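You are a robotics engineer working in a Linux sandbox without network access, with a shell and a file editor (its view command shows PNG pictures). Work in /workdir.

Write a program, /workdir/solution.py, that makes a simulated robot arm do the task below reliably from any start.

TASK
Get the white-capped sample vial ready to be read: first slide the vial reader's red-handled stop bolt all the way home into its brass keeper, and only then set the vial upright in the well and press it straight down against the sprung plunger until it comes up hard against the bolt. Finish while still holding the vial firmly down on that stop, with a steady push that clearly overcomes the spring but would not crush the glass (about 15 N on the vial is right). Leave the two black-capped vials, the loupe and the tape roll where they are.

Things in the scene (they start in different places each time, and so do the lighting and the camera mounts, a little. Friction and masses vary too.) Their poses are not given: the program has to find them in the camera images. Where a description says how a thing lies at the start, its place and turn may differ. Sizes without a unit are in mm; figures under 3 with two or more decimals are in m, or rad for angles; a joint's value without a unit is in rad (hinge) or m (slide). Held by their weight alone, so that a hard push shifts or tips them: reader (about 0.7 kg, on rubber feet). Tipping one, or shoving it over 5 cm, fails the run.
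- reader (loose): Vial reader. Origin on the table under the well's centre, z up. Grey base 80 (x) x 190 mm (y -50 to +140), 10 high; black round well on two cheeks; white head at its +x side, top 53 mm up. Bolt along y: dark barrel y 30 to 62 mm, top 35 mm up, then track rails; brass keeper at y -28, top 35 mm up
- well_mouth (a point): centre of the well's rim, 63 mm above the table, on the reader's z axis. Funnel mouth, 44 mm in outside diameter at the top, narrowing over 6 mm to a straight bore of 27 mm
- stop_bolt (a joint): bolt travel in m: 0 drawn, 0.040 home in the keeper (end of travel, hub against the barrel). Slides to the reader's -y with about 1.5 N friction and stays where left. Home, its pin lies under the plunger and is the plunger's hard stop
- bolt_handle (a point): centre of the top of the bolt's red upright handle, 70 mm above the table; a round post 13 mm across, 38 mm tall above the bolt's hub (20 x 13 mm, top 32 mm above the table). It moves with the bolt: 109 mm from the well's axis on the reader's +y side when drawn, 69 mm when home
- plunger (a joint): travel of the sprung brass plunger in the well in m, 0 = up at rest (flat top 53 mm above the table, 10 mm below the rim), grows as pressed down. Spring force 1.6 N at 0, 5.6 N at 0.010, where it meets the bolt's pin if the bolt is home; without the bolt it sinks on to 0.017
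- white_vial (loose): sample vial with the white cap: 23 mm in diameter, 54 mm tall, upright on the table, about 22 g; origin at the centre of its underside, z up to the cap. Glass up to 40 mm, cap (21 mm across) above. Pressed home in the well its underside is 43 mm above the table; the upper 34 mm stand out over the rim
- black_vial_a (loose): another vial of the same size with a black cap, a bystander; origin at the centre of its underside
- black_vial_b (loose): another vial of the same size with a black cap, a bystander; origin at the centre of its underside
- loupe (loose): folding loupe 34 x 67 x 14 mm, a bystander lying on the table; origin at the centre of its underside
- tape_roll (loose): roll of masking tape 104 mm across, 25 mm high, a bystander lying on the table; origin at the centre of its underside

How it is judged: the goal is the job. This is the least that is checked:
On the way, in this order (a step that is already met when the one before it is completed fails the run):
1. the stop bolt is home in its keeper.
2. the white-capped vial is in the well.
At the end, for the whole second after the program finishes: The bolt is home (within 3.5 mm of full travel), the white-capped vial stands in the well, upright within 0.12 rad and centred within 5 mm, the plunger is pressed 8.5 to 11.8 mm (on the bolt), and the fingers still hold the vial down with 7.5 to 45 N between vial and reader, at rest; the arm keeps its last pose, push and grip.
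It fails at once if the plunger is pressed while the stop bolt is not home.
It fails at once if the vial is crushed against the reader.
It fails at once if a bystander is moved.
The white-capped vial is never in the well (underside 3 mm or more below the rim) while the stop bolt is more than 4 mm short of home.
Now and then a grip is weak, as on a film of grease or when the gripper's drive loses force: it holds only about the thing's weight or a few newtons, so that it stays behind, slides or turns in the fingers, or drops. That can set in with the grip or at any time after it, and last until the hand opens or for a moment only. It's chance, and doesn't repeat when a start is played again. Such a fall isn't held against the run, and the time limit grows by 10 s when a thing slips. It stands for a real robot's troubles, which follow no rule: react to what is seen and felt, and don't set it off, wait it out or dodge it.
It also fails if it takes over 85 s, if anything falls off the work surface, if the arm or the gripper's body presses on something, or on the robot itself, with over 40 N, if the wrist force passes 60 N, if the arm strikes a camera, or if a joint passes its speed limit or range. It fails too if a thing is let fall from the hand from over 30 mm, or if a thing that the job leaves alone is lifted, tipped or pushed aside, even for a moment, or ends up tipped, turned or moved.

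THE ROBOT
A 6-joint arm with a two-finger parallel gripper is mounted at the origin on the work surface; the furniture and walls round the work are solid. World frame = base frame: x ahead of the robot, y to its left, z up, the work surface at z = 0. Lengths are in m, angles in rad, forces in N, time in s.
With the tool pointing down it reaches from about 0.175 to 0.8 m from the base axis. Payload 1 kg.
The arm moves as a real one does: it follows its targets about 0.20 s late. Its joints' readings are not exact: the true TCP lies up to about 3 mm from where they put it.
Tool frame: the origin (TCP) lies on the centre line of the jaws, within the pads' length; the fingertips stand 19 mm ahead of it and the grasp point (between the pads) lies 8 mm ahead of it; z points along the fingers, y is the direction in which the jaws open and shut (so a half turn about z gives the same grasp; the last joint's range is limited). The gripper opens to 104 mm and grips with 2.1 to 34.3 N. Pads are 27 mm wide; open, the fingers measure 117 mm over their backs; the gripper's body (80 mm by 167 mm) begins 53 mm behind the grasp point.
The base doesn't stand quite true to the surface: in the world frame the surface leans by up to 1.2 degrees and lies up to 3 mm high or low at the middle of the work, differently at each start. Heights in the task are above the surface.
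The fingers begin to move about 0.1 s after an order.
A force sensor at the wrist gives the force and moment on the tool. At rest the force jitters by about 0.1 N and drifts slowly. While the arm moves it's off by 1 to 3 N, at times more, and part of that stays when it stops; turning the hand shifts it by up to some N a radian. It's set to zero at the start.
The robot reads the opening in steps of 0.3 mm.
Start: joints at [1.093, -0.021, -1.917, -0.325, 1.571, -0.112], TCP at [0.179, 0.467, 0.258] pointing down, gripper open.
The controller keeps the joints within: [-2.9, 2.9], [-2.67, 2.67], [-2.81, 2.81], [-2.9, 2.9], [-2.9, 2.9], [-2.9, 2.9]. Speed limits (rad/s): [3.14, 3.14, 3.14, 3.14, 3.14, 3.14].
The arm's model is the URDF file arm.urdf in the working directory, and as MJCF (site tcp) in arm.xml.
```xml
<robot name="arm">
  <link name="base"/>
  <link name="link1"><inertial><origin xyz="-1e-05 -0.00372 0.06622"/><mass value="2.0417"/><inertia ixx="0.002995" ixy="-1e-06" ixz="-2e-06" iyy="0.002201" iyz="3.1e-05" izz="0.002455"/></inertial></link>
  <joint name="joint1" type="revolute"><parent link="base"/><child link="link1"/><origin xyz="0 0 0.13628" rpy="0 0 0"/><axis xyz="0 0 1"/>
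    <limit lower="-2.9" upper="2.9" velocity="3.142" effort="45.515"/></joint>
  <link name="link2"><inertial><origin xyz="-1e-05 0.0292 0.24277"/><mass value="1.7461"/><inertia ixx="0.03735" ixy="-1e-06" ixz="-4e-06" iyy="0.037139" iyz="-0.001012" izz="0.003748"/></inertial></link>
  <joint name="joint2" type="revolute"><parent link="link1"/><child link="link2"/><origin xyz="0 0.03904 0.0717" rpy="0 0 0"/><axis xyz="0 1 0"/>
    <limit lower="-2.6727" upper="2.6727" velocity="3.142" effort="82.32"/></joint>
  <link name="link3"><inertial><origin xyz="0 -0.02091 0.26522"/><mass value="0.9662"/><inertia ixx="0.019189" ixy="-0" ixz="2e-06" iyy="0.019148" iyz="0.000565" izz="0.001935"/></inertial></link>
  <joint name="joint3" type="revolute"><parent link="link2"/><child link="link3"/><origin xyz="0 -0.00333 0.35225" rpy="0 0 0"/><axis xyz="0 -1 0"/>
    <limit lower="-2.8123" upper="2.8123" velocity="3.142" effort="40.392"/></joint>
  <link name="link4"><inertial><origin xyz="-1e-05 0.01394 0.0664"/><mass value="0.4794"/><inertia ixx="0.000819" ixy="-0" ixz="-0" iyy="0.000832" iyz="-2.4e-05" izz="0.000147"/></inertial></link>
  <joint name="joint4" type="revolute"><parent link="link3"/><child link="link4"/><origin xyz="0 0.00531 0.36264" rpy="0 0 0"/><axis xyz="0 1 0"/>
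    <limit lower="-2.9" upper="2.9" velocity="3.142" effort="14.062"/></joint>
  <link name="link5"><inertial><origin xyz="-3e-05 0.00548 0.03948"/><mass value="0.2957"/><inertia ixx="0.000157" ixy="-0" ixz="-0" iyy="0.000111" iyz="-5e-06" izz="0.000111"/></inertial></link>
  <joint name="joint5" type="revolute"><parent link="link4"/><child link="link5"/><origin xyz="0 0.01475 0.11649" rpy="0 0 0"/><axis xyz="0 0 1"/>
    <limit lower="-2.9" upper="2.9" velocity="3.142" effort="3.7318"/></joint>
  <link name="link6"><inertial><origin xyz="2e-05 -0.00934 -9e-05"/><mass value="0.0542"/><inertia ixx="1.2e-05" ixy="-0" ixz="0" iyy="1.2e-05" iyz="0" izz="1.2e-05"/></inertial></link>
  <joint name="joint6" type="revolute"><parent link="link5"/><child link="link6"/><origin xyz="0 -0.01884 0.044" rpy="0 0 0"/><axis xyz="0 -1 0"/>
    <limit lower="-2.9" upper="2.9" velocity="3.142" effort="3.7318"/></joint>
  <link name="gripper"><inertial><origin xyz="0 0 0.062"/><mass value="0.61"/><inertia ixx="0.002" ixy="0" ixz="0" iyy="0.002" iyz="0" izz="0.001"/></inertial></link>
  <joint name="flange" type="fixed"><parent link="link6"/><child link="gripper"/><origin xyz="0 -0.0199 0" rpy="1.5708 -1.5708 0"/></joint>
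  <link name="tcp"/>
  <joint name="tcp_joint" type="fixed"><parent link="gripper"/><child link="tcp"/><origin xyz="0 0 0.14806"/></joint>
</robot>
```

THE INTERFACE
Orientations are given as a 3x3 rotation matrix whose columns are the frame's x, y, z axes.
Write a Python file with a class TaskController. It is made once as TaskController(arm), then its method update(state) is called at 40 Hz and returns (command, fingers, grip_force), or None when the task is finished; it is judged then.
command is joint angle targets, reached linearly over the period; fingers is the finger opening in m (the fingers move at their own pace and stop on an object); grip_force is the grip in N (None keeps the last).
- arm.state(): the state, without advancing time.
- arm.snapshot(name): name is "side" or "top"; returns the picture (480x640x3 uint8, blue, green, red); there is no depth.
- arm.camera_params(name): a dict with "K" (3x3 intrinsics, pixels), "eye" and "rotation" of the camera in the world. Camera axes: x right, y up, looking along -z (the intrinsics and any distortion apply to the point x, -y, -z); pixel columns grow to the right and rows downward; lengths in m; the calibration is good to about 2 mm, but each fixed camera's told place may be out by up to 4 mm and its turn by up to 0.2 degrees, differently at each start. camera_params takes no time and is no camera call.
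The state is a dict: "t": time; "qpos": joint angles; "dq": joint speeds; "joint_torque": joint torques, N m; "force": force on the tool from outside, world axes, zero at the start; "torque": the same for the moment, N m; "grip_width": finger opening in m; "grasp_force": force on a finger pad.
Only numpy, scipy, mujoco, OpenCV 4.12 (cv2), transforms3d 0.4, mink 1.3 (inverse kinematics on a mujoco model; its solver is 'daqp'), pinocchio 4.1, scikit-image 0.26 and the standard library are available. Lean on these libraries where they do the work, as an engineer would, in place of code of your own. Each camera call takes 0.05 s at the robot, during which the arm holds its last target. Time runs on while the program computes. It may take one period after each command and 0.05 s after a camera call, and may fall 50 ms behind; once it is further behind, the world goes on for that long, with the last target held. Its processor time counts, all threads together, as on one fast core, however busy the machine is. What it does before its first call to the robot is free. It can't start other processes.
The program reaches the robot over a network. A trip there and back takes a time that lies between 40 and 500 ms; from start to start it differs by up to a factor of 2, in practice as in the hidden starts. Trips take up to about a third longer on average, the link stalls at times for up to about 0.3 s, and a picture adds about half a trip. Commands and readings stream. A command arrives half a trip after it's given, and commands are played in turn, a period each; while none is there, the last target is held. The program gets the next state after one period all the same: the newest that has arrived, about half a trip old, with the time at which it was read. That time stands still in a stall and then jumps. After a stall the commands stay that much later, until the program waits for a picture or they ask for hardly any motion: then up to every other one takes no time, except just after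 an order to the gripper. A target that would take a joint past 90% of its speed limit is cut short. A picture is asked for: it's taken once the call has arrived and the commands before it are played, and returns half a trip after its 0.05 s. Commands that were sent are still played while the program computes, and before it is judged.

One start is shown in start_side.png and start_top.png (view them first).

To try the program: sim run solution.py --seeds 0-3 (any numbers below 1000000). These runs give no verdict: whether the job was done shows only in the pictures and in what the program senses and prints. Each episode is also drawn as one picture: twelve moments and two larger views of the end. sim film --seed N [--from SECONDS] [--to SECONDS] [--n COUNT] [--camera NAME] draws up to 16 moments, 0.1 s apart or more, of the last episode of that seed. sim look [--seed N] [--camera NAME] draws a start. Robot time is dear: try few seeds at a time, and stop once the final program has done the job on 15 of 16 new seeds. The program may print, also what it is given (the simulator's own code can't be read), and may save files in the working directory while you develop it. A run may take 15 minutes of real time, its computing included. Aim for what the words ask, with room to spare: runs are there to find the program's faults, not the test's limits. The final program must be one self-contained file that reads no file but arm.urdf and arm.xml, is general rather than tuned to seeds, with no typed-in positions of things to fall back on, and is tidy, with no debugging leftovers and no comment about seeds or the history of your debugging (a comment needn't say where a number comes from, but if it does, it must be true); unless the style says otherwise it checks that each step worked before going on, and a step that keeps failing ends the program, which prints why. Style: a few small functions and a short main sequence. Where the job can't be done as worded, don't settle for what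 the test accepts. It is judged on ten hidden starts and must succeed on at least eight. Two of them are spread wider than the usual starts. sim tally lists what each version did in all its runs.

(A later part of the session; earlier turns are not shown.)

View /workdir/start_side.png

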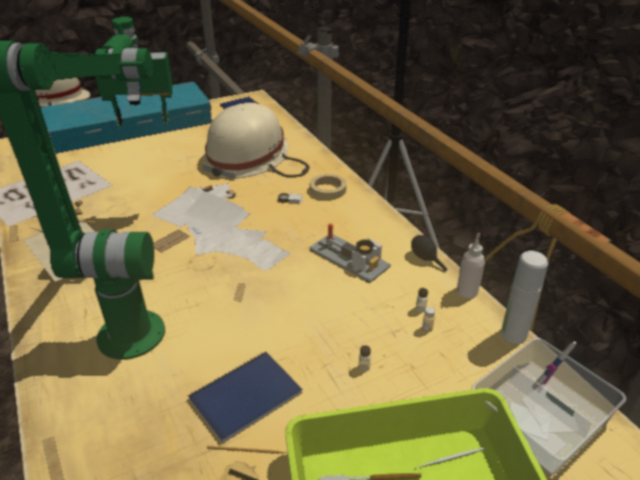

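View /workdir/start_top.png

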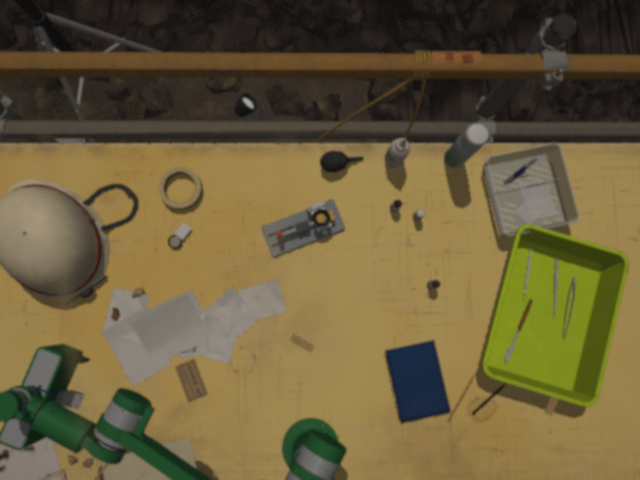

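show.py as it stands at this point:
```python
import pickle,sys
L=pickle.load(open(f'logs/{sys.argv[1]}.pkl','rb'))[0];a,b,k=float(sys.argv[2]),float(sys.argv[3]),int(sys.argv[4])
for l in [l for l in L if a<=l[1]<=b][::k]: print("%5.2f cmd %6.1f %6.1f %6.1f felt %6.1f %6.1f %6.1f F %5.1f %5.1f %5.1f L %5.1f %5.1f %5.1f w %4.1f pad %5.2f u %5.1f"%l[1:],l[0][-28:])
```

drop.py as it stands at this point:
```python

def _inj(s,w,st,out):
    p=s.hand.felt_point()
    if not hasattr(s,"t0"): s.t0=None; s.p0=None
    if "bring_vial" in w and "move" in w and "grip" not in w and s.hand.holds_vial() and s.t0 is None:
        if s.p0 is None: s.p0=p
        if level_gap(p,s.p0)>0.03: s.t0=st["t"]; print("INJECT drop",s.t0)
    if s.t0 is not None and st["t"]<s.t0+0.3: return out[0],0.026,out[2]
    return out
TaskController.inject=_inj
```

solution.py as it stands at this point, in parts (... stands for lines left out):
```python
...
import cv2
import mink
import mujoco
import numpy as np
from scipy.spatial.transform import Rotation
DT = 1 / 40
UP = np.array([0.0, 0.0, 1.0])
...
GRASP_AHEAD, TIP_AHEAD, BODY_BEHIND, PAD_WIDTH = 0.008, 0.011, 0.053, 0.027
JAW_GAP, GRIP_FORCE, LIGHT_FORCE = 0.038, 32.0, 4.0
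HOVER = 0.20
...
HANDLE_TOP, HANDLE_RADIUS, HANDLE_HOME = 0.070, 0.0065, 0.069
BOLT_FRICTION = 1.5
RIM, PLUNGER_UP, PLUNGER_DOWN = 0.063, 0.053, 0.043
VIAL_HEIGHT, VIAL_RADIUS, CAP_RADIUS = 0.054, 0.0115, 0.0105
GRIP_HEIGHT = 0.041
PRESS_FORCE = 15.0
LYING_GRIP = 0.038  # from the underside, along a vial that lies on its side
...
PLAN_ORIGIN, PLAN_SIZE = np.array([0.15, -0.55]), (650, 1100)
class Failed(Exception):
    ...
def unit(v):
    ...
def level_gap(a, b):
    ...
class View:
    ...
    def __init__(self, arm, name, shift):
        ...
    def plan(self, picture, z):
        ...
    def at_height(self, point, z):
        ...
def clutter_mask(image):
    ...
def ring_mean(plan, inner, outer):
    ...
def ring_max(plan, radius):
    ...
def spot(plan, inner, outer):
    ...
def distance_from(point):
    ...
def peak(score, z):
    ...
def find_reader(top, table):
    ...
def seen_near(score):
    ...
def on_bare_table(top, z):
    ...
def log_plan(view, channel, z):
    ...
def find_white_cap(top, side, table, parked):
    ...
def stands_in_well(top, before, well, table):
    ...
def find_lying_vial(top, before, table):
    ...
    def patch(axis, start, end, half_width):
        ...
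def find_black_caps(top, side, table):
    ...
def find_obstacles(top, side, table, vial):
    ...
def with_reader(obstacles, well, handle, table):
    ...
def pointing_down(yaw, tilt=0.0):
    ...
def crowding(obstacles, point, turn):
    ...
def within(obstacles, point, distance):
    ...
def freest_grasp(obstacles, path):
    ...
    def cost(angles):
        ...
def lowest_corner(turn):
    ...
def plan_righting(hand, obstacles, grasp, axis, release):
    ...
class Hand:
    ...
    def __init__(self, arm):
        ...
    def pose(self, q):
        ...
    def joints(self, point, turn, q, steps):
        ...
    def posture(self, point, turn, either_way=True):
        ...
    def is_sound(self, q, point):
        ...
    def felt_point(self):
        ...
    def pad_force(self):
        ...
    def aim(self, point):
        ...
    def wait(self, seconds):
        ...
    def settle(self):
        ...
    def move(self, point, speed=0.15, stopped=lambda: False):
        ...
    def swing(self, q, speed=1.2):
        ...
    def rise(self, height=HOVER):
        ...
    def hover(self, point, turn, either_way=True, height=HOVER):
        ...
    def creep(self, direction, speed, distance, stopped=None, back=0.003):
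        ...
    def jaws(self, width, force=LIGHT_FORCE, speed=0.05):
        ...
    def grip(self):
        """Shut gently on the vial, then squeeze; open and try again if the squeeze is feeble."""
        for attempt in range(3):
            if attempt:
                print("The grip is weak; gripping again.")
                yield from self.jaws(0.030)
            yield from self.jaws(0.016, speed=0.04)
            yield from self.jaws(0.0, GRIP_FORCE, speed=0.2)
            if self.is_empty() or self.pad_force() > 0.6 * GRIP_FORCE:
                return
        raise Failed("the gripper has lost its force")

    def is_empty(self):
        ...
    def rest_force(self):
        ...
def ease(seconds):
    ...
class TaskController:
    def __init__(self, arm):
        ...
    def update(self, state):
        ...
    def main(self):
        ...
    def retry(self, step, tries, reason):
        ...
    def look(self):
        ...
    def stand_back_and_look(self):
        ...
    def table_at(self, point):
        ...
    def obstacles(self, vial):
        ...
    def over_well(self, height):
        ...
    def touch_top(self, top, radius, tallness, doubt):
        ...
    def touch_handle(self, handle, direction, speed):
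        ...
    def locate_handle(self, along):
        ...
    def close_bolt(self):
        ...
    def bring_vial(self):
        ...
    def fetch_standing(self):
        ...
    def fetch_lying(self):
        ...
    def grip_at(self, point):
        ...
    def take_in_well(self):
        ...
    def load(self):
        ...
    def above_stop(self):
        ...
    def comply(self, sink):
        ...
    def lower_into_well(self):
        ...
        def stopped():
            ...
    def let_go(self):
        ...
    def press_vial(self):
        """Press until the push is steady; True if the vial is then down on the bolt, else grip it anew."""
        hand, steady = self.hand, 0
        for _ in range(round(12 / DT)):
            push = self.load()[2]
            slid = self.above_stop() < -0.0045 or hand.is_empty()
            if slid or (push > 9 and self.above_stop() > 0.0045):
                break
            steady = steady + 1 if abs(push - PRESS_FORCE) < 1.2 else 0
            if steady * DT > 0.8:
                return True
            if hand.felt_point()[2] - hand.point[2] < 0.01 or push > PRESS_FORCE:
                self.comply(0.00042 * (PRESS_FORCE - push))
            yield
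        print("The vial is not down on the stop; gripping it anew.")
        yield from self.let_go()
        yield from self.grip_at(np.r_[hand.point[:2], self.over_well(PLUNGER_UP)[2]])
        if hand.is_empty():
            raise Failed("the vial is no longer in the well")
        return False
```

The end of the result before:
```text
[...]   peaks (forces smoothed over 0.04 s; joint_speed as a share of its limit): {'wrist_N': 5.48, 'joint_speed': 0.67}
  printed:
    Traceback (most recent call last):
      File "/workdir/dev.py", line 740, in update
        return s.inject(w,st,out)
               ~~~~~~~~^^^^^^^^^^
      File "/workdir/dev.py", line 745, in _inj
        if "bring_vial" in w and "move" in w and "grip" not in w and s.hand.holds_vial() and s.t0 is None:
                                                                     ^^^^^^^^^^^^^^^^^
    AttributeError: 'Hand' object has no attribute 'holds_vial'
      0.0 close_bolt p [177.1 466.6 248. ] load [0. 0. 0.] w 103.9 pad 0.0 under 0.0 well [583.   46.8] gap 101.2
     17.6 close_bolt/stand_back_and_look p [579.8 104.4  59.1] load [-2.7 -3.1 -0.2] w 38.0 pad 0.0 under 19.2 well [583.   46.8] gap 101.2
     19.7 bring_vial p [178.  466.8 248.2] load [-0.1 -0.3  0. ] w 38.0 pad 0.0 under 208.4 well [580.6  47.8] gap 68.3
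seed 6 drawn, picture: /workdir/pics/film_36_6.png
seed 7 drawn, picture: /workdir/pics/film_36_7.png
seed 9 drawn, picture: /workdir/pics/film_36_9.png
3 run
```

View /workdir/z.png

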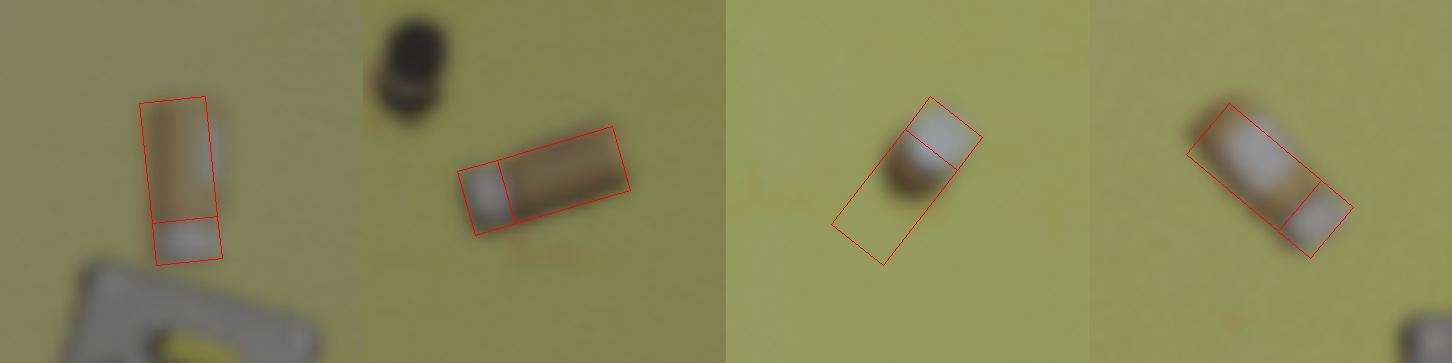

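```bash
cd /workdir; sed -i 's/"grip" not in w and s.hand.holds_vial()/"grip_at" not in w and s.hand.force>20 and not s.hand.is_empty()/' drop.py; cat solution.py logtail.py drop.py > dev.py; sim run dev.py --seeds 6,7,9
```

```text
seed 6: ran (74.63 s, 1.52 s of it while the program computed)
  peaks (forces smoothed over 0.04 s; joint_speed as a share of its limit): {'wrist_N': 14.87, 'joint_speed': 0.67}
  printed:
      0.0 close_bolt p [176.6 465.6 246.8] load [0. 0. 0.] w 103.9 pad 0.0 under 0.0 well [533.2  -5.8] gap 99.0
     18.0 close_bolt/stand_back_and_look p [517.2  53.9  64.8] load [ 2.4 -2.9  0. ] w 38.0 pad 0.0 under 19.6 well [533.2  -5.8] gap 99.0
     20.3 bring_vial p [177.  465.3 246.6] load [-0.2  0.2  0.2] w 38.0 pad 0.0 under 201.4 well [534.6  -2.5] gap 68.7
     27.4 bring_vial/grip_at p [ 550.8 -245.1   75.5] load [ 2.7 -5.4  0.2] w 38.0 pad 0.0 under 31.0 well [534.6  -2.5] gap 68.7
    The grip is weak; gripping again.
    The grip is weak; gripping again.
     33.9 bring_vial p [ 551.3 -245.7   42.7] load [-0.1 -0.2 -0.1] w 22.3 pad 32.0 under -1.8 well [534.6  -2.5] gap 68.7
    INJECT drop 35.2167
    The vial is not in the hand; looking for it again.
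     35.9 bring_vial/stand_back_and_look p [541.  -79.3 133. ] load [-0.8  0.1 -0.2] w 14.3 pad 0.0 under 88.5 well [534.6  -2.5] gap 68.7
     38.0 bring_vial/fetch_lying p [177.4 465.4 246.9] load [-2.8  5.  -0. ] w 38.0 pad 0.0 under 202.4 well [534.6  -2.5] gap 68.7
     46.0 bring_vial/fetch_lying/grip_at p [538.3 -75.9  18. ] load [ 0.5 -1.1  2. ] w 38.0 pad 0.9 under -26.5 well [534.6  -2.5] gap 68.7
     48.3 bring_vial/fetch_lying p [538.3 -74.2  21.5] load [0.2 1.2 0.9] w 23.3 pad 29.9 under -20.0 well [534.6  -2.5] gap 68.7
     53.8 bring_vial/fetch_lying/lower_into_well p [535.9   2.2 165.2] load [-1.5 -5.9  8.5] w 23.3 pad 29.9 under 123.7 well [534.6  -2.5] gap 68.7
     58.8 bring_vial/fetch_lying/let_go p [535.4   2.1  92.9] load [-0.3  0.4  3.2] w 23.3 pad 29.9 under 51.4 well [534.6  -2.5] gap 68.7
     60.9 bring_vial/fetch_lying/take_in_well p [535.1   2.2  99.7] load [ 0.2  0.2 -0. ] w 38.0 pad 0.0 under 55.2 well [534.6  -2.5] gap 68.7
     63.0 bring_vial/fetch_lying/take_in_well/grip_at p [535.9  -5.8 174.6] load [ 1.9 -1.4 -5.3] w 38.0 pad 0.0 under 130.1 well [534.6  -2.5] gap 68.7
     65.8 press_vial p [534.6  -2.5  97.5] load [-0.2 -0.   0. ] w 22.3 pad 32.0 under 53.0 well [534.6  -2.5] gap 68.7
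    Done: the bolt is home and the vial is held on it.
     73.2  p [534.3  -2.7  86.6] load [-1.8 -0.  14.5] w 22.3 pad 32.1 under 42.1 well [534.6  -2.5] gap 68.7
    log 31154 shift [1.8 3.2 0. ] table 3.5 tilt 0.00
seed 7: ran (74.1 s, 1.83 s of it while the program computed)
  peaks (forces smoothed over 0.04 s; joint_speed as a share of its limit): {'wrist_N': 14.49, 'joint_speed': 0.68}
  printed:
      0.0 close_bolt p [179.1 465.9 248. ] load [0. 0. 0.] w 103.9 pad 0.0 under 0.0 well [411.7 119.1] gap 105.3
     16.9 close_bolt/stand_back_and_look p [428.8 178.3  67.1] load [-1.1 -3.8  0. ] w 38.0 pad 0.0 under 19.3 well [411.7 119.1] gap 105.3
     18.9 bring_vial p [179.9 465.4 247.9] load [-0.2 -0.2  0.1] w 38.0 pad 0.0 under 200.1 well [412.4 121.9] gap 67.6
     27.4 bring_vial/grip_at p [ 536.7 -345.9   73. ] load [-3.8 -3.3  0.4] w 38.0 pad 0.0 under 27.0 well [412.4 121.9] gap 67.6
     30.3 bring_vial p [ 538.9 -349.1   36.6] load [-0.  -0.2  0.1] w 22.3 pad 32.0 under -9.4 well [412.4 121.9] gap 67.6
    INJECT drop 31.6583
    The vial is not in the hand; looking for it again.
     32.2 bring_vial/stand_back_and_look p [ 509.9 -238.4  135.8] load [-0.2  0.2 -0.4] w 18.0 pad 0.0 under 89.9 well [412.4 121.9] gap 67.6
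     34.4 bring_vial p [179.9 465.4 247.7] load [ 4.   3.  -0.9] w 38.0 pad 0.0 under 201.7 well [412.4 121.9] gap 67.6
     40.6 bring_vial/fetch_lying p [ 459.  -249.6   53.7] load [ 3.8  2.5 -1.1] w 0.3 pad 0.0 under 7.7 well [412.4 121.9] gap 67.6
     48.9 bring_vial/fetch_lying/grip_at p [ 472.6 -257.5   10.3] load [-3.8  1.9  6.8] w 38.0 pad 3.2 under -35.7 well [412.4 121.9] gap 67.6
     51.0 bring_vial/fetch_lying p [ 472.3 -257.3   12.4] load [-0.1 -0.2 -0.1] w 22.3 pad 32.0 under -30.6 well [412.4 121.9] gap 67.6
     54.6 bring_vial/fetch_lying/lower_into_well p [415.2 121.2 163. ] load [-0.3  0.  -4.5] w 22.3 pad 32.0 under 120.0 well [412.4 121.9] gap 67.6
     59.4 bring_vial/fetch_lying/let_go p [413.9 121.5  94.3] load [-0.5 -0.   2.2] w 22.3 pad 32.0 under 51.3 well [412.4 121.9] gap 67.6
     61.2 bring_vial/fetch_lying/take_in_well p [413.9 121.5  98.8] load [-0.2  0.1  0.1] w 37.6 pad 0.0 under 52.9 well [412.4 121.9] gap 67.6
     63.6 bring_vial/fetch_lying/take_in_well/grip_at p [412.7 122.1 193. ] load [-0.2  3.6  5.1] w 38.0 pad 0.0 under 147.0 well [412.4 121.9] gap 67.6
     66.6 press_vial p [412.4 121.9  99. ] load [-0.  -0.2  0. ] w 22.3 pad 32.0 under 53.0 well [412.4 121.9] gap 67.6
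    Done: the bolt is home and the vial is held on it.
     72.7  p [413.3 121.8  85.3] load [-2.2 -0.5 14.1] w 22.3 pad 32.0 under 39.4 well [412.4 121.9] gap 67.6
    log 48739 shift [1.1 3.4 0. ] table 5.0 tilt 0.00
seed 9: ran (73.67 s, 1.89 s of it while the program computed)
  peaks (forces smoothed over 0.04 s; joint_speed as a share of its limit): {'wrist_N': 15.88, 'joint_speed': 0.67}
  printed:
      0.0 close_bolt p [177.1 466.6 248. ] load [0. 0. 0.] w 103.9 pad 0.0 under 0.0 well [583.   46.8] gap 101.2
     17.6 close_bolt/stand_back_and_look p [579.8 104.4  59.1] load [-2.7 -3.1 -0.2] w 38.0 pad 0.0 under 19.2 well [583.   46.8] gap 101.2
     19.7 bring_vial p [178.  466.8 248.2] load [-0.1 -0.3  0. ] w 38.0 pad 0.0 under 208.4 well [580.6  47.8] gap 68.3
     25.9 bring_vial/grip_at p [ 406.8 -151.4   76.2] load [-6.3 -0.5 -0.3] w 38.0 pad 0.0 under 35.5 well [580.6  47.8] gap 68.3
     28.8 bring_vial p [ 406.6 -151.1   43.2] load [ 0.  0. -0.] w 22.3 pad 32.0 under 2.5 well [580.6  47.8] gap 68.3
    INJECT drop 29.95
    The vial is not in the hand; looking for it again.
     30.5 bring_vial/stand_back_and_look p [499.  -46.6 128.9] load [ 0.2 -0.   0.3] w 14.3 pad 0.0 under 88.2 well [580.6  47.8] gap 68.3
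     32.7 bring_vial p [177.5 466.8 248.1] load [ 6.3 -0.2 -0.4] w 38.0 pad 0.0 under 207.4 well [580.6  47.8] gap 68.3
     38.7 bring_vial/fetch_lying p [496.7 -70.5  56.6] load [ 6.  -1.1 -0.6] w 0.3 pad 0.0 under 15.9 well [580.6  47.8] gap 68.3
     46.2 bring_vial/fetch_lying/grip_at p [520.5 -63.2  13.7] load [-2.7  0.6  5.1] w 38.0 pad 2.6 under -27.0 well [580.6  47.8] gap 68.3
     48.3 bring_vial/fetch_lying p [520.1 -63.1  15.9] load [ 0.2  0.  -0.1] w 22.6 pad 31.5 under -21.8 well [580.6  47.8] gap 68.3
     52.1 bring_vial/fetch_lying/lower_into_well p [579.7  53.2 157.7] load [-3.3  2.2 -0.5] w 22.6 pad 31.5 under 120.0 well [580.6  47.8] gap 68.3
     57.0 bring_vial/fetch_lying/let_go p [579.2  52.1  89.1] load [-0.   0.   2.4] w 22.6 pad 31.5 under 51.4 well [580.6  47.8] gap 68.3
     59.4 bring_vial/fetch_lying/take_in_well p [579.   52.2  96. ] load [-0.1  0.2 -0.1] w 38.0 pad 0.0 under 55.3 well [580.6  47.8] gap 68.3
     63.0 bring_vial/fetch_lying/take_in_well/grip_at p [581.5  47.4 184.3] load [6.9 1.3 0.4] w 38.0 pad 0.0 under 143.6 well [580.6  47.8] gap 68.3
     65.8 press_vial p [580.6  47.8  93.7] load [ 0.1 -0.   0.2] w 22.3 pad 32.0 under 53.0 well [580.6  47.8] gap 68.3
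    Done: the bolt is home and the vial is held on it.
     72.3  p [581.   47.8  82.7] load [-2.5 -0.1 14.5] w 22.3 pad 32.1 under 42.0 well [580.6  47.8] gap 68.3
    log 15201 shift [-2.5  0.9  0. ] table -0.3 tilt 0.00
seed 6 drawn, picture: /workdir/pics/film_39_6.png
seed 7 drawn, picture: /workdir/pics/film_39_7.png
seed 9 drawn, picture: /workdir/pics/film_39_9.png
3 run
```

View /workdir/pics/film_39_7.png

```bash
cd /workdir; python show.py 31154 27.5 34 8 | cut -c1-6,52-; python show.py 48739 63.5 73 12; python show.py 31154 44.5 49 8; sim film --seed 6 --from 44 --to 66 --n 12 --camera side
```

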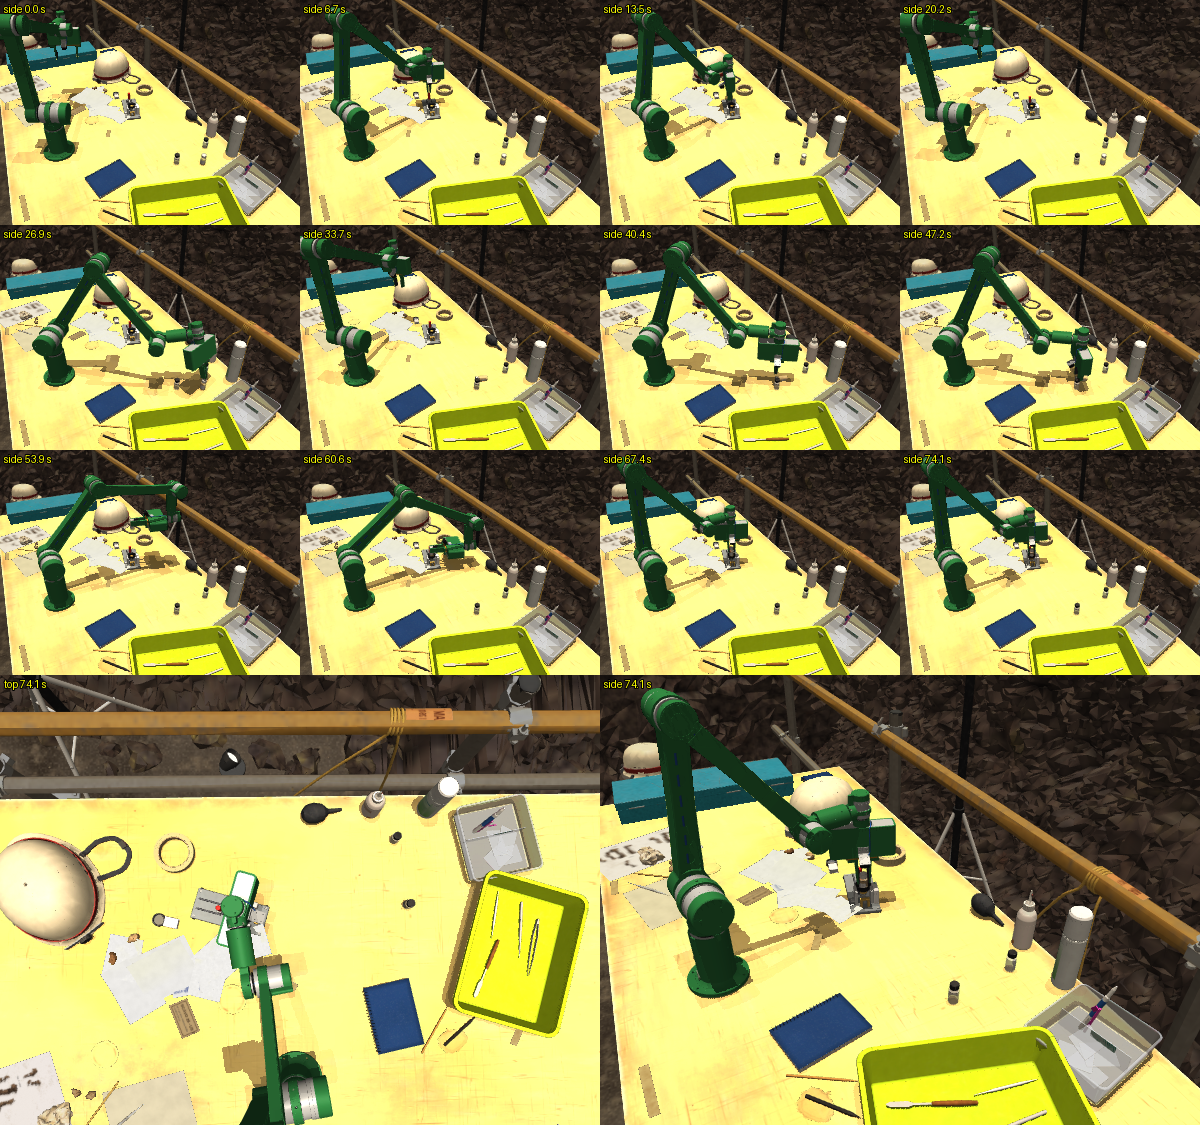

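```text
27.50  75.6 F   2.7  -5.2   0.1 L   2.7  -5.2   0.1 w 38.0 pad  0.00 u  31.1 /fetch_standing/grip_at/move
27.70  74.9 F   2.4  -4.9   0.1 L   2.4  -4.9   0.1 w 38.0 pad  0.00 u  30.4 /fetch_standing/grip_at/move
27.90  62.0 F   2.6  -5.6   0.4 L   2.6  -5.6   0.4 w 38.0 pad  0.00 u  17.5 etch_standing/grip_at/settle
28.10  47.7 F   2.7  -4.4   0.3 L   2.7  -4.4   0.3 w 38.0 pad  0.00 u   3.2 etch_standing/grip_at/settle
28.29  43.8 F   2.8  -4.9   0.4 L   2.8  -4.9   0.4 w 38.0 pad  0.00 u  -0.7 etch_standing/grip_at/settle
28.50  43.0 F   2.8  -4.9   0.2 L   2.8  -4.9   0.2 w 38.0 pad  0.00 u  -1.5 _standing/grip_at/rest_force
28.70  42.8 F   2.8  -5.1   0.0 L  -0.1  -0.2  -0.2 w 38.0 pad  0.00 u  -1.7 h_standing/grip_at/grip/jaws
28.90  42.7 F   2.7  -5.1   0.1 L  -0.1  -0.2  -0.1 w 35.6 pad  0.00 u  -1.8 h_standing/grip_at/grip/jaws
29.10  42.7 F   2.8  -5.1  -0.1 L  -0.0  -0.2  -0.3 w 27.6 pad  0.00 u  -1.8 h_standing/grip_at/grip/jaws
29.29  42.7 F   2.7  -5.3   0.1 L  -0.1  -0.4  -0.1 w 22.6 pad  4.00 u  -1.8 nding/grip_at/grip/jaws/wait
29.50  42.7 F   2.7  -5.2   0.1 L  -0.1  -0.3  -0.1 w 22.6 pad  4.00 u  -1.8 nding/grip_at/grip/jaws/wait
29.70  42.7 F   2.7  -5.2   0.0 L  -0.1  -0.3  -0.2 w 22.3 pad 32.00 u  -1.8 nding/grip_at/grip/jaws/wait
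29.90  42.7 F   2.7  -5.2   0.1 L  -0.2  -0.3  -0.1 w 22.3 pad 32.00 u  -1.8 nding/grip_at/grip/jaws/wait
30.10  42.7 F   2.8  -5.2  -0.1 L  -0.0  -0.3  -0.3 w 23.0 pad  0.62 u  -1.8 h_standing/grip_at/grip/jaws
30.29  42.7 F   2.7  -5.1   0.1 L  -0.1  -0.2  -0.1 w 22.6 pad  4.00 u  -1.8 nding/grip_at/grip/jaws/wait
30.50  42.7 F   2.8  -5.2   0.0 L  -0.0  -0.3  -0.2 w 29.0 pad  0.00 u  -1.8 nding/grip_at/grip/jaws/wait
30.70  42.7 F   2.7  -5.2   0.1 L  -0.1  -0.3  -0.1 w 30.0 pad  0.00 u  -1.8 h_standing/grip_at/grip/jaws
30.84  42.7 F   2.8  -5.1  -0.0 L   0.0  -0.3  -0.2 w 30.0 pad  0.00 u  -1.8 h_standing/grip_at/grip/jaws
31.10  42.7 F   2.7  -5.2   0.1 L  -0.1  -0.3  -0.1 w 25.3 pad  0.00 u  -1.8 nding/grip_at/grip/jaws/wait
31.30  42.7 F   2.7  -5.2   0.1 L  -0.1  -0.3  -0.1 w 22.6 pad  4.00 u  -1.8 nding/grip_at/grip/jaws/wait
31.49  42.7 F   2.7  -5.1   0.1 L  -0.1  -0.2  -0.1 w 22.6 pad  4.00 u  -1.8 h_standing/grip_at/grip/jaws
31.69  42.7 F   2.7  -5.1   0.1 L  -0.1  -0.2  -0.1 w 22.3 pad 32.00 u  -1.8 nding/grip_at/grip/jaws/wait
31.90  42.7 F   2.6  -5.2   0.0 L  -0.2  -0.4  -0.2 w 22.3 pad 32.00 u  -1.8 nding/grip_at/grip/jaws/wait
32.10  42.7 F   2.7  -5.1   0.1 L  -0.1  -0.3  -0.1 w 23.0 pad  0.53 u  -1.8 h_standing/grip_at/grip/jaws
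32.30  42.7 F   2.6  -5.1   0.1 L  -0.2  -0.3  -0.1 w 22.6 pad  4.00 u  -1.8 nding/grip_at/grip/jaws/wait
32.50  42.7 F   2.7  -5.1   0.1 L  -0.1  -0.3  -0.1 w 29.3 pad  0.00 u  -1.8 nding/grip_at/grip/jaws/wait
32.70  42.7 F   2.6  -5.1   0.1 L  -0.2  -0.3  -0.1 w 30.0 pad  0.00 u  -1.8 h_standing/grip_at/grip/jaws
32.90  42.7 F   2.7  -5.1   0.1 L  -0.1  -0.2  -0.1 w 29.6 pad  0.00 u  -1.8 h_standing/grip_at/grip/jaws
33.09  42.7 F   2.7  -5.1   0.2 L  -0.1  -0.3  -0.0 w 22.6 pad  4.34 u  -1.8 nding/grip_at/grip/jaws/wait
33.30  42.7 F   2.6  -5.1   0.2 L  -0.3  -0.2   0.0 w 22.6 pad  4.00 u  -1.8 nding/grip_at/grip/jaws/wait
33.49  42.7 F   2.7  -5.1   0.1 L  -0.1  -0.2  -0.1 w 23.0 pad  1.38 u  -1.8 nding/grip_at/grip/jaws/wait
33.69  42.7 F   2.6  -5.1   0.2 L  -0.2  -0.2  -0.0 w 22.3 pad 32.00 u  -1.8 nding/grip_at/grip/jaws/wait
33.89  42.7 F   2.7  -5.1   0.2 L  -0.1  -0.2  -0.1 w 22.3 pad 32.00 u  -1.8 ing_vial/fetch_standing/move
63.51 cmd  412.4  121.9  141.1 felt  413.4  122.2  196.6 F  -0.3  -0.2  -0.1 L   0.4   3.7   4.8 w 38.0 pad  0.00 u 150.6 etch_lying/take_in_well/move
63.81 cmd  412.4  121.9  120.5 felt  412.9  122.0  170.5 F   0.1   0.5   0.3 L   0.9   4.5   5.2 w 38.0 pad  0.00 u 124.6 ng/take_in_well/grip_at/move
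64.11 cmd  412.4  121.9   99.2 felt  412.4  121.9  132.4 F   0.3  -0.3   0.1 L   1.1   3.6   5.0 w 38.0 pad  0.00 u  86.5 ng/take_in_well/grip_at/move
64.41 cmd  412.4  121.9   99.0 felt  412.5  121.9  108.6 F  -0.2   0.0  -1.2 L   0.6   3.9   3.7 w 38.0 pad  0.00 u  62.6 /take_in_well/grip_at/settle
64.70 cmd  412.4  121.9   99.0 felt  412.5  121.9   99.9 F  -0.3  -0.0  -0.2 L   0.5   3.9   4.7 w 38.0 pad  0.00 u  53.9 /take_in_well/grip_at/settle
65.00 cmd  412.4  121.9   99.0 felt  412.5  121.9   99.1 F  -0.2   0.0  -0.1 L   0.6   4.0   4.8 w 38.0 pad  0.00 u  53.1 e_in_well/grip_at/rest_force
65.31 cmd  412.4  121.9   99.0 felt  412.4  121.9   99.0 F  -0.1  -0.0  -0.2 L   0.1  -0.1   0.1 w 35.6 pad  0.00 u  53.0 ke_in_well/grip_at/grip/jaws
65.61 cmd  412.4  121.9   99.0 felt  412.4  121.9   99.0 F  -0.1  -0.1  -0.2 L   0.1  -0.2   0.1 w 24.0 pad  0.00 u  53.0 _well/grip_at/grip/jaws/wait
65.91 cmd  412.4  121.9   99.0 felt  412.4  121.9   99.0 F  -0.1  -0.0  -0.2 L   0.1  -0.1  -0.0 w 22.6 pad  4.00 u  53.0 _well/grip_at/grip/jaws/wait
66.20 cmd  412.4  121.9   99.0 felt  412.4  121.9   99.0 F  -0.4  -0.1  -0.2 L  -0.2  -0.2  -0.0 w 22.3 pad 21.39 u  53.0 _well/grip_at/grip/jaws/wait
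66.51 cmd  412.4  121.9   99.0 felt  412.4  121.9   99.0 F  -0.2  -0.0  -0.3 L  -0.1  -0.1  -0.1 w 22.3 pad 32.00 u  53.0 _well/grip_at/grip/jaws/wait
66.80 cmd  412.4  121.9   97.3 felt  412.6  121.9   98.9 F  -0.6  -0.0   0.8 L  -0.4  -0.1   1.0 w 22.3 pad 32.00 u  53.0 press_vial
67.11 cmd  412.4  121.9   95.6 felt  412.7  121.8   97.5 F  -0.5  -0.2   1.4 L  -0.3  -0.3   1.6 w 22.3 pad 32.00 u  51.5 press_vial
67.41 cmd  412.4  121.9   93.8 felt  412.4  122.1   95.4 F  -0.7  -0.2   1.4 L  -0.5  -0.2   1.6 w 22.3 pad 32.00 u  49.5 press_vial
67.71 cmd  412.4  121.9   92.2 felt  412.6  122.1   93.9 F  -0.6  -0.1   1.9 L  -0.4  -0.1   2.1 w 22.3 pad 32.00 u  47.9 press_vial
68.00 cmd  412.4  121.9   90.6 felt  412.6  122.1   92.4 F  -0.9   0.0   2.3 L  -0.7  -0.0   2.5 w 22.3 pad 32.00 u  46.4 press_vial
68.31 cmd  412.4  121.9   89.0 felt  412.7  122.1   90.8 F  -0.7   0.2   2.9 L  -0.5   0.1   3.1 w 22.3 pad 32.00 u  44.8 press_vial
68.60 cmd  412.4  121.9   87.6 felt  412.7  122.1   89.3 F  -0.6   0.4   3.8 L  -0.5   0.3   4.0 w 22.3 pad 32.00 u  43.3 press_vial
68.91 cmd  412.4  121.9   86.3 felt  412.7  122.0   87.8 F  -0.5   0.6   4.2 L  -0.4   0.5   4.5 w 22.3 pad 32.00 u  41.9 press_vial
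69.21 cmd  412.4  121.9   85.0 felt  412.7  122.0   86.5 F  -0.2   0.3   4.8 L   0.0   0.2   5.0 w 22.3 pad 32.00 u  40.5 press_vial
69.51 cmd  412.4  121.9   83.9 felt  413.2  121.9   85.8 F  -1.8  -0.4   8.3 L  -1.6  -0.5   8.5 w 22.3 pad 32.00 u  39.9 press_vial
69.81 cmd  412.1  121.8   83.4 felt  413.6  121.8   85.5 F  -4.1  -1.0  12.0 L  -4.0  -1.1  12.2 w 22.3 pad 32.01 u  39.6 press_vial
70.11 cmd  411.5  121.7   83.1 felt  413.6  121.8   85.4 F  -4.7  -1.1  13.3 L  -4.5  -1.2  13.5 w 22.3 pad 32.02 u  39.5 press_vial
70.41 cmd  411.0  121.5   82.9 felt  413.5  121.8   85.4 F  -4.0  -1.0  13.5 L  -3.8  -1.1  13.7 w 22.3 pad 32.02 u  39.4 press_vial
70.70 cmd  410.6  121.4   82.8 felt  413.5  121.8   85.3 F  -3.2  -0.8  13.8 L  -3.1  -0.8  14.0 w 22.3 pad 32.01 u  39.4 press_vial
71.01 cmd  410.4  121.4   82.6 felt  413.4  121.8   85.4 F  -2.1  -0.4  13.2 L  -1.9  -0.5  13.4 w 22.3 pad 32.01 u  39.4 press_vial
71.30 cmd  410.2  121.3   82.4 felt  413.3  121.8   85.4 F  -1.8  -0.3  13.3 L  -1.6  -0.3  13.5 w 22.3 pad 32.01 u  39.4 press_vial
71.61 cmd  410.1  121.3   82.3 felt  413.3  121.8   85.4 F  -1.9  -0.4  13.5 L  -1.7  -0.5  13.7 w 22.3 pad 32.01 u  39.4 press_vial
71.90 cmd  409.9  121.2   82.1 felt  413.3  121.8   85.4 F  -2.0  -0.4  13.6 L  -1.8  -0.4  13.8 w 22.3 pad 32.01 u  39.4 press_vial
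72.21 cmd  409.8  121.2   82.0 felt  413.3  121.8   85.3 F  -2.1  -0.5  13.8 L  -1.9  -0.6  14.0 w 22.3 pad 32.01 u  39.4 press_vial
72.51 cmd  409.6  121.1   81.8 felt  413.3  121.8   85.3 F  -2.2  -0.6  13.8 L  -2.0  -0.6  14.0 w 22.3 pad 32.02 u  39.4 press_vial
44.52 cmd  538.2  -74.2   27.2 felt  538.2  -74.2   31.7 F  -1.4  -0.1  -1.1 L   0.2  -0.2  -0.0 w 38.0 pad  0.00 u -12.8 bring_vial/fetch_lying/creep
44.73 cmd  538.2  -74.2   25.2 felt  538.2  -74.2   29.7 F  -1.3  -0.1  -1.0 L   0.2  -0.2   0.1 w 38.0 pad  0.00 u -14.8 bring_vial/fetch_lying/creep
44.92 cmd  538.2  -74.2   23.2 felt  538.2  -74.2   27.7 F  -1.4  -0.1  -1.3 L   0.1  -0.1  -0.2 w 38.0 pad  0.00 u -16.8 bring_vial/fetch_lying/creep
45.12 cmd  538.2  -74.2   21.2 felt  538.2  -74.2   25.8 F  -1.1  -0.4  -0.9 L   0.5  -0.4   0.2 w 38.0 pad  0.02 u -18.7 bring_vial/fetch_lying/creep
45.32 cmd  538.2  -74.2   19.4 felt  538.3  -74.5   24.0 F  -1.0  -0.4  -0.6 L   0.5  -0.5   0.5 w 38.0 pad  0.15 u -20.5 bring_vial/fetch_lying/creep
45.52 cmd  538.2  -74.2   17.4 felt  538.1  -75.3   21.8 F  -1.2  -0.1  -0.7 L   0.4  -0.1   0.4 w 38.0 pad  0.07 u -22.7 bring_vial/fetch_lying/creep
45.73 cmd  538.2  -74.2   15.4 felt  538.1  -75.9   19.8 F  -1.0   0.0  -0.4 L   0.5  -0.0   0.7 w 38.0 pad  0.12 u -24.7 bring_vial/fetch_lying/creep
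45.92 cmd  538.2  -74.2   21.3 felt  538.3  -75.9   18.3 F  -0.8  -0.8   0.4 L   0.7  -0.9   1.4 w 38.0 pad  0.62 u -26.2 _vial/fetch_lying/creep/wait
46.12 cmd  538.2  -74.2   21.3 felt  538.3  -75.7   17.7 F   0.0  -2.5   0.4 L   1.6  -2.6   1.4 w 38.0 pad  1.60 u -26.8 ial/fetch_lying/grip_at/move
46.33 cmd  538.2  -74.2   21.3 felt  537.3  -74.4   18.9 F  -1.0  -2.3  -2.3 L   0.5  -2.3  -1.2 w 38.0 pad  0.82 u -25.6 ial/fetch_lying/grip_at/move
46.51 cmd  538.2  -74.2   21.3 felt  537.7  -74.0   20.3 F  -1.3  -1.9  -2.1 L   0.2  -1.9  -1.0 w 38.0 pad  0.63 u -24.2 l/fetch_lying/grip_at/settle
46.72 cmd  538.2  -74.2   21.3 felt  538.0  -73.8   20.9 F  -1.5  -1.3  -2.0 L   0.0  -1.4  -1.0 w 38.0 pad  0.49 u -23.6 tch_lying/grip_at/rest_force
46.92 cmd  538.2  -74.2   21.3 felt  538.0  -73.7   21.1 F  -1.5  -1.3  -2.0 L  -0.0   0.1  -0.0 w 38.0 pad  0.43 u -23.4 etch_lying/grip_at/grip/jaws
47.12 cmd  538.2  -74.2   21.3 felt  538.2  -73.0   21.1 F  -1.3  -0.5  -1.5 L   0.1   1.0   0.5 w 33.3 pad  0.08 u -23.4 etch_lying/grip_at/grip/jaws
47.32 cmd  538.2  -74.2   21.3 felt  538.3  -72.7   21.2 F  -1.3  -0.4  -1.5 L   0.2   1.1   0.5 w 25.6 pad  0.03 u -23.3 lying/grip_at/grip/jaws/wait
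47.52 cmd  538.2  -74.2   21.3 felt  538.4  -71.3   21.2 F  -1.4   0.8  -1.4 L   0.0   2.3   0.6 w 24.6 pad  3.79 u -23.3 lying/grip_at/grip/jaws/wait
47.72 cmd  538.2  -74.2   21.3 felt  538.2  -73.0   21.3 F  -1.1  -0.3  -1.2 L   0.3   1.2   0.7 w 24.6 pad  3.78 u -23.2 etch_lying/grip_at/grip/jaws
47.92 cmd  538.2  -74.2   21.3 felt  538.1  -73.9   21.3 F  -1.2  -0.2  -1.0 L   0.2   1.3   0.9 w 23.3 pad 29.99 u -23.2 lying/grip_at/grip/jaws/wait
48.12 cmd  538.2  -74.2   21.3 felt  538.2  -74.2   21.4 F  -1.3  -0.0  -1.0 L   0.2   1.4   1.0 w 23.3 pad 29.92 u -23.1 lying/grip_at/grip/jaws/wait
48.33 cmd  538.2  -74.2   24.0 felt  538.3  -74.2   21.5 F  -1.3  -0.0  -1.2 L   0.1   1.4   0.8 w 23.3 pad 29.93 u -20.0 /fetch_lying/hover/rise/move
48.52 cmd  538.2  -74.2   53.2 felt  538.1  -74.2   22.2 F  -1.4   0.2  -1.1 L   0.0   1.7   0.9 w 23.3 pad 29.92 u -19.4 /fetch_lying/hover/rise/move
48.72 cmd  538.2  -74.2  103.9 felt  537.9  -74.1   36.0 F  -1.8  -0.1  -1.5 L  -0.3   1.4   0.5 w 23.3 pad 29.92 u  -5.5 /fetch_lying/hover/rise/move
48.92 cmd  538.2  -74.2  162.9 felt  538.7  -74.3   75.6 F  -1.5  -0.2  -2.2 L  -0.0   1.2  -0.2 w 23.3 pad 29.92 u  34.1 /fetch_lying/hover/rise/move
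picture: /workdir/pics/part_1_6.png
```

```bash
cd /workdir; python - <<'E'
s=open('solution.py').read()
s=s.replace('''        for attempt in range(3):
            if attempt:
                print("The grip is weak; gripping again.")
                yield from self.jaws(0.030)
            yield from self.jaws(0.016, speed=0.04)
            yield from self.jaws(0.0, GRIP_FORCE, speed=0.2)
            if self.is_empty() or self.pad_force() > 0.6 * GRIP_FORCE:
                return
''','''        for _ in range(5):
            yield from self.jaws(0.016, speed=0.04)
            self.width, self.force = 0.0, GRIP_FORCE
            for _ in range(round(0.7 / DT)):
                yield
                if self.is_empty() or self.pad_force() > 0.8 * GRIP_FORCE:
                    return
            print("The grip is weak; gripping again.")
            yield from self.jaws(0.030)
''').replace("self.above_stop() < -0.0045","self.above_stop() < -0.005")
open('solution.py','w').write(s)
E
cat > fa.py <<'E'

def _inj(s,w,st,out):
    if not hasattr(s,"t0"): s.t0=None
    if "lower_into_well" in w and s.und()<72 and s.t0 is None: s.t0=st["t"]; print("INJECT drop in well")
    if s.t0 is not None and st["t"]<s.t0+0.3: return out[0],0.03,out[2]
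    return out
TaskController.inject=_inj
E
cat > fb.py <<'E'

def _inj(s,w,st,out):
    if not hasattr(s,"ph"): s.ph=0
    if "press_vial" in w and s.ph==0: s.ph=1; print("INJECT weak press")
    if s.ph==1 and out[1]>0.02: s.ph=2
    return (out[0],out[1],2.1) if s.ph==1 else out
TaskController.inject=_inj
E
cat > fc.py <<'E'

def _inj(s,w,st,out):
    if not hasattr(s,"k"): s.k=0
    if "fetch_standing" in w and s.hand.force>20 and level_gap(s.hand.felt_point(),s.well)<.08 and s.k<2:
        s.k+=1; print("INJECT slide"); return out[0],0.0238,out[2]
    return out
TaskController.inject=_inj
E
for p in a:10 b:11 c:12; do f=${p%:*}; cat solution.py logtail.py f$f.py > dev$f.py; sim run dev$f.py --seeds ${p#*:}; done
```

```text
seed 10: ran (48.13 s, 0.63 s of it while the program computed)
  peaks (forces smoothed over 0.04 s; joint_speed as a share of its limit): {'wrist_N': 14.79, 'joint_speed': 0.68}
  printed:
      0.0 close_bolt p [177.1 466.6 248.7] load [0. 0. 0.] w 103.9 pad 0.0 under 0.0 well [510.5 -56.7] gap 102.8
     18.2 close_bolt/stand_back_and_look p [523.6   1.3  62.7] load [ 2.1  1.3 -0.3] w 38.0 pad 0.0 under 18.8 well [510.5 -56.7] gap 102.8
     20.5 bring_vial p [177.8 466.3 248.3] load [-0.2 -0.4  0. ] w 38.0 pad 0.0 under 204.4 well [512.8 -56.6] gap 68.1
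     27.4 bring_vial/grip_at p [ 445.  -309.2   74.6] load [ 2.4  1.6 -0.3] w 38.0 pad 0.0 under 31.3 well [512.8 -56.6] gap 68.1
     29.7 bring_vial p [ 445.1 -309.9   41.7] load [-0.1 -0.2 -0.1] w 22.3 pad 32.3 under -1.6 well [512.8 -56.6] gap 68.1
     32.0 bring_vial/lower_into_well p [507.8 -72.5 131.6] load [ 0.  -0.  -0.9] w 22.3 pad 32.0 under 88.3 well [512.8 -56.6] gap 68.1
    INJECT drop in well
     36.8 press_vial p [512.8 -56.5  94.8] load [ 0.5 -0.2  0.6] w 23.0 pad 0.8 under 51.5 well [512.8 -56.6] gap 68.1
    The vial is not down on the stop; gripping it anew.
     39.1 press_vial/let_go p [512.8 -56.5  81.2] load [0.2 0.  0.3] w 23.0 pad 0.8 under 37.9 well [512.8 -56.6] gap 68.1
     40.1 press_vial/grip_at p [512.8 -56.4  79.6] load [ 0.2 -0.   0.3] w 38.0 pad 0.0 under 36.3 well [512.8 -56.6] gap 68.1
     42.2 press_vial p [512.8 -56.5  96.3] load [ 0.  -0.1  0. ] w 22.3 pad 32.3 under 53.0 well [512.8 -56.6] gap 68.1
    Done: the bolt is home and the vial is held on it.
     46.8  p [513.5 -57.2  85.3] load [-2.2 -0.5 14.1] w 22.3 pad 32.0 under 42.0 well [512.8 -56.6] gap 68.1
    log 14451 shift [2.9 0.2 0. ] table 2.3 tilt 0.00
seed 10 drawn, picture: /workdir/pics/film_40_10.png
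1 run
seed 11: ran (57.59 s, 0.68 s of it while the program computed)
  peaks (forces smoothed over 0.04 s; joint_speed as a share of its limit): {'wrist_N': 14.4, 'joint_speed': 0.67}
  printed:
      0.0 close_bolt p [178.9 464.6 246.8] load [0. 0. 0.] w 103.9 pad 0.0 under 0.0 well [458.8 -85.3] gap 107.6
     18.8 close_bolt/stand_back_and_look p [490.9 -29.8  60.5] load [-1.9  2.7  0.4] w 38.0 pad 0.0 under 19.9 well [458.8 -85.3] gap 107.6
     21.1 bring_vial p [179.4 464.4 246.3] load [-0.   0.2  0.5] w 38.0 pad 0.0 under 205.6 well [467.6 -83.1] gap 69.0
     28.4 bring_vial/grip_at p [ 358.7 -400.5   76.7] load [-0.9  5.6 -0.7] w 38.0 pad 0.0 under 36.1 well [467.6 -83.1] gap 69.0
     30.8 bring_vial p [ 358.9 -400.9   40.3] load [-0.1  0.1 -0.1] w 22.3 pad 32.2 under -0.3 well [467.6 -83.1] gap 69.0
     33.6 bring_vial/lower_into_well p [462.2 -96.2 128.7] load [-0.1 -0.2 -0.4] w 22.3 pad 32.0 under 88.1 well [467.6 -83.1] gap 69.0
     41.0 press_vial p [466.9 -81.1  91.8] load [-0.1  0.2 -0.1] w 22.3 pad 32.0 under 51.2 well [467.6 -83.1] gap 69.0
    INJECT weak press
    The vial is not down on the stop; gripping it anew.
     44.3 press_vial/let_go p [466.5 -80.7  78.6] load [-1.8  1.   4.7] w 23.0 pad 2.1 under 38.0 well [467.6 -83.1] gap 69.0
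     46.3 press_vial/grip_at p [466.1 -80.4  82.9] load [-0.2  0.  -0.2] w 38.0 pad 0.0 under 42.3 well [467.6 -83.1] gap 69.0
     48.5 press_vial p [466.1 -80.4  93.6] load [-0.1  0.1  0. ] w 22.3 pad 32.3 under 53.0 well [467.6 -83.1] gap 69.0
    Done: the bolt is home and the vial is held on it.
     56.2  p [465.8 -79.5  82.1] load [-1.2  1.2 14.1] w 22.3 pad 32.0 under 41.5 well [467.6 -83.1] gap 69.0
    log 52479 shift [8.8 2.  0. ] table -0.4 tilt 0.30
seed 11 drawn, picture: /workdir/pics/film_41_11.png
1 run
seed 12: ran (44.52 s, 0.68 s of it while the program computed)
  peaks (forces smoothed over 0.04 s; joint_speed as a share of its limit): {'wrist_N': 13.7, 'joint_speed': 0.67}
  printed:
      0.0 close_bolt p [179.7 465.5 248. ] load [0. 0. 0.] w 103.9 pad 0.0 under 0.0 well [461.7  11.8] gap 104.6
     18.2 close_bolt/stand_back_and_look p [497.2  58.9  63.7] load [1.1 1.9 0.1] w 38.0 pad 0.0 under 19.4 well [461.7  11.8] gap 104.6
     20.7 bring_vial p [180.9 465.  247.9] load [-0.4  0.4 -0.1] w 38.0 pad 0.0 under 203.6 well [463.7  11.5] gap 67.8
     27.0 bring_vial/grip_at p [ 537.6 -240.5   83. ] load [-0.1  1.6 -0. ] w 38.0 pad 0.0 under 38.2 well [463.7  11.5] gap 67.8
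     29.4 bring_vial p [ 537.3 -240.1   46.4] load [-0.   0.2  0.1] w 22.3 pad 32.0 under 1.6 well [463.7  11.5] gap 67.8
    INJECT slide
    INJECT slide
     31.8 bring_vial/lower_into_well p [472.2 -15.  132.9] load [ 0.5 -0.1 -0.4] w 22.3 pad 32.0 under 88.1 well [463.7  11.5] gap 67.8
     36.8 press_vial p [464.2  11.5  96.3] load [0.  0.5 2.2] w 22.3 pad 32.0 under 51.5 well [463.7  11.5] gap 67.8
    Done: the bolt is home and the vial is held on it.
     43.1  p [464.1  11.7  86.7] load [-1.4 -0.1 14. ] w 22.3 pad 32.0 under 41.8 well [463.7  11.5] gap 67.8
    log 3113 shift [ 2.6 -0.1  0. ] table 3.8 tilt 0.30
seed 12 drawn, picture: /workdir/pics/film_42_12.png
1 run
```

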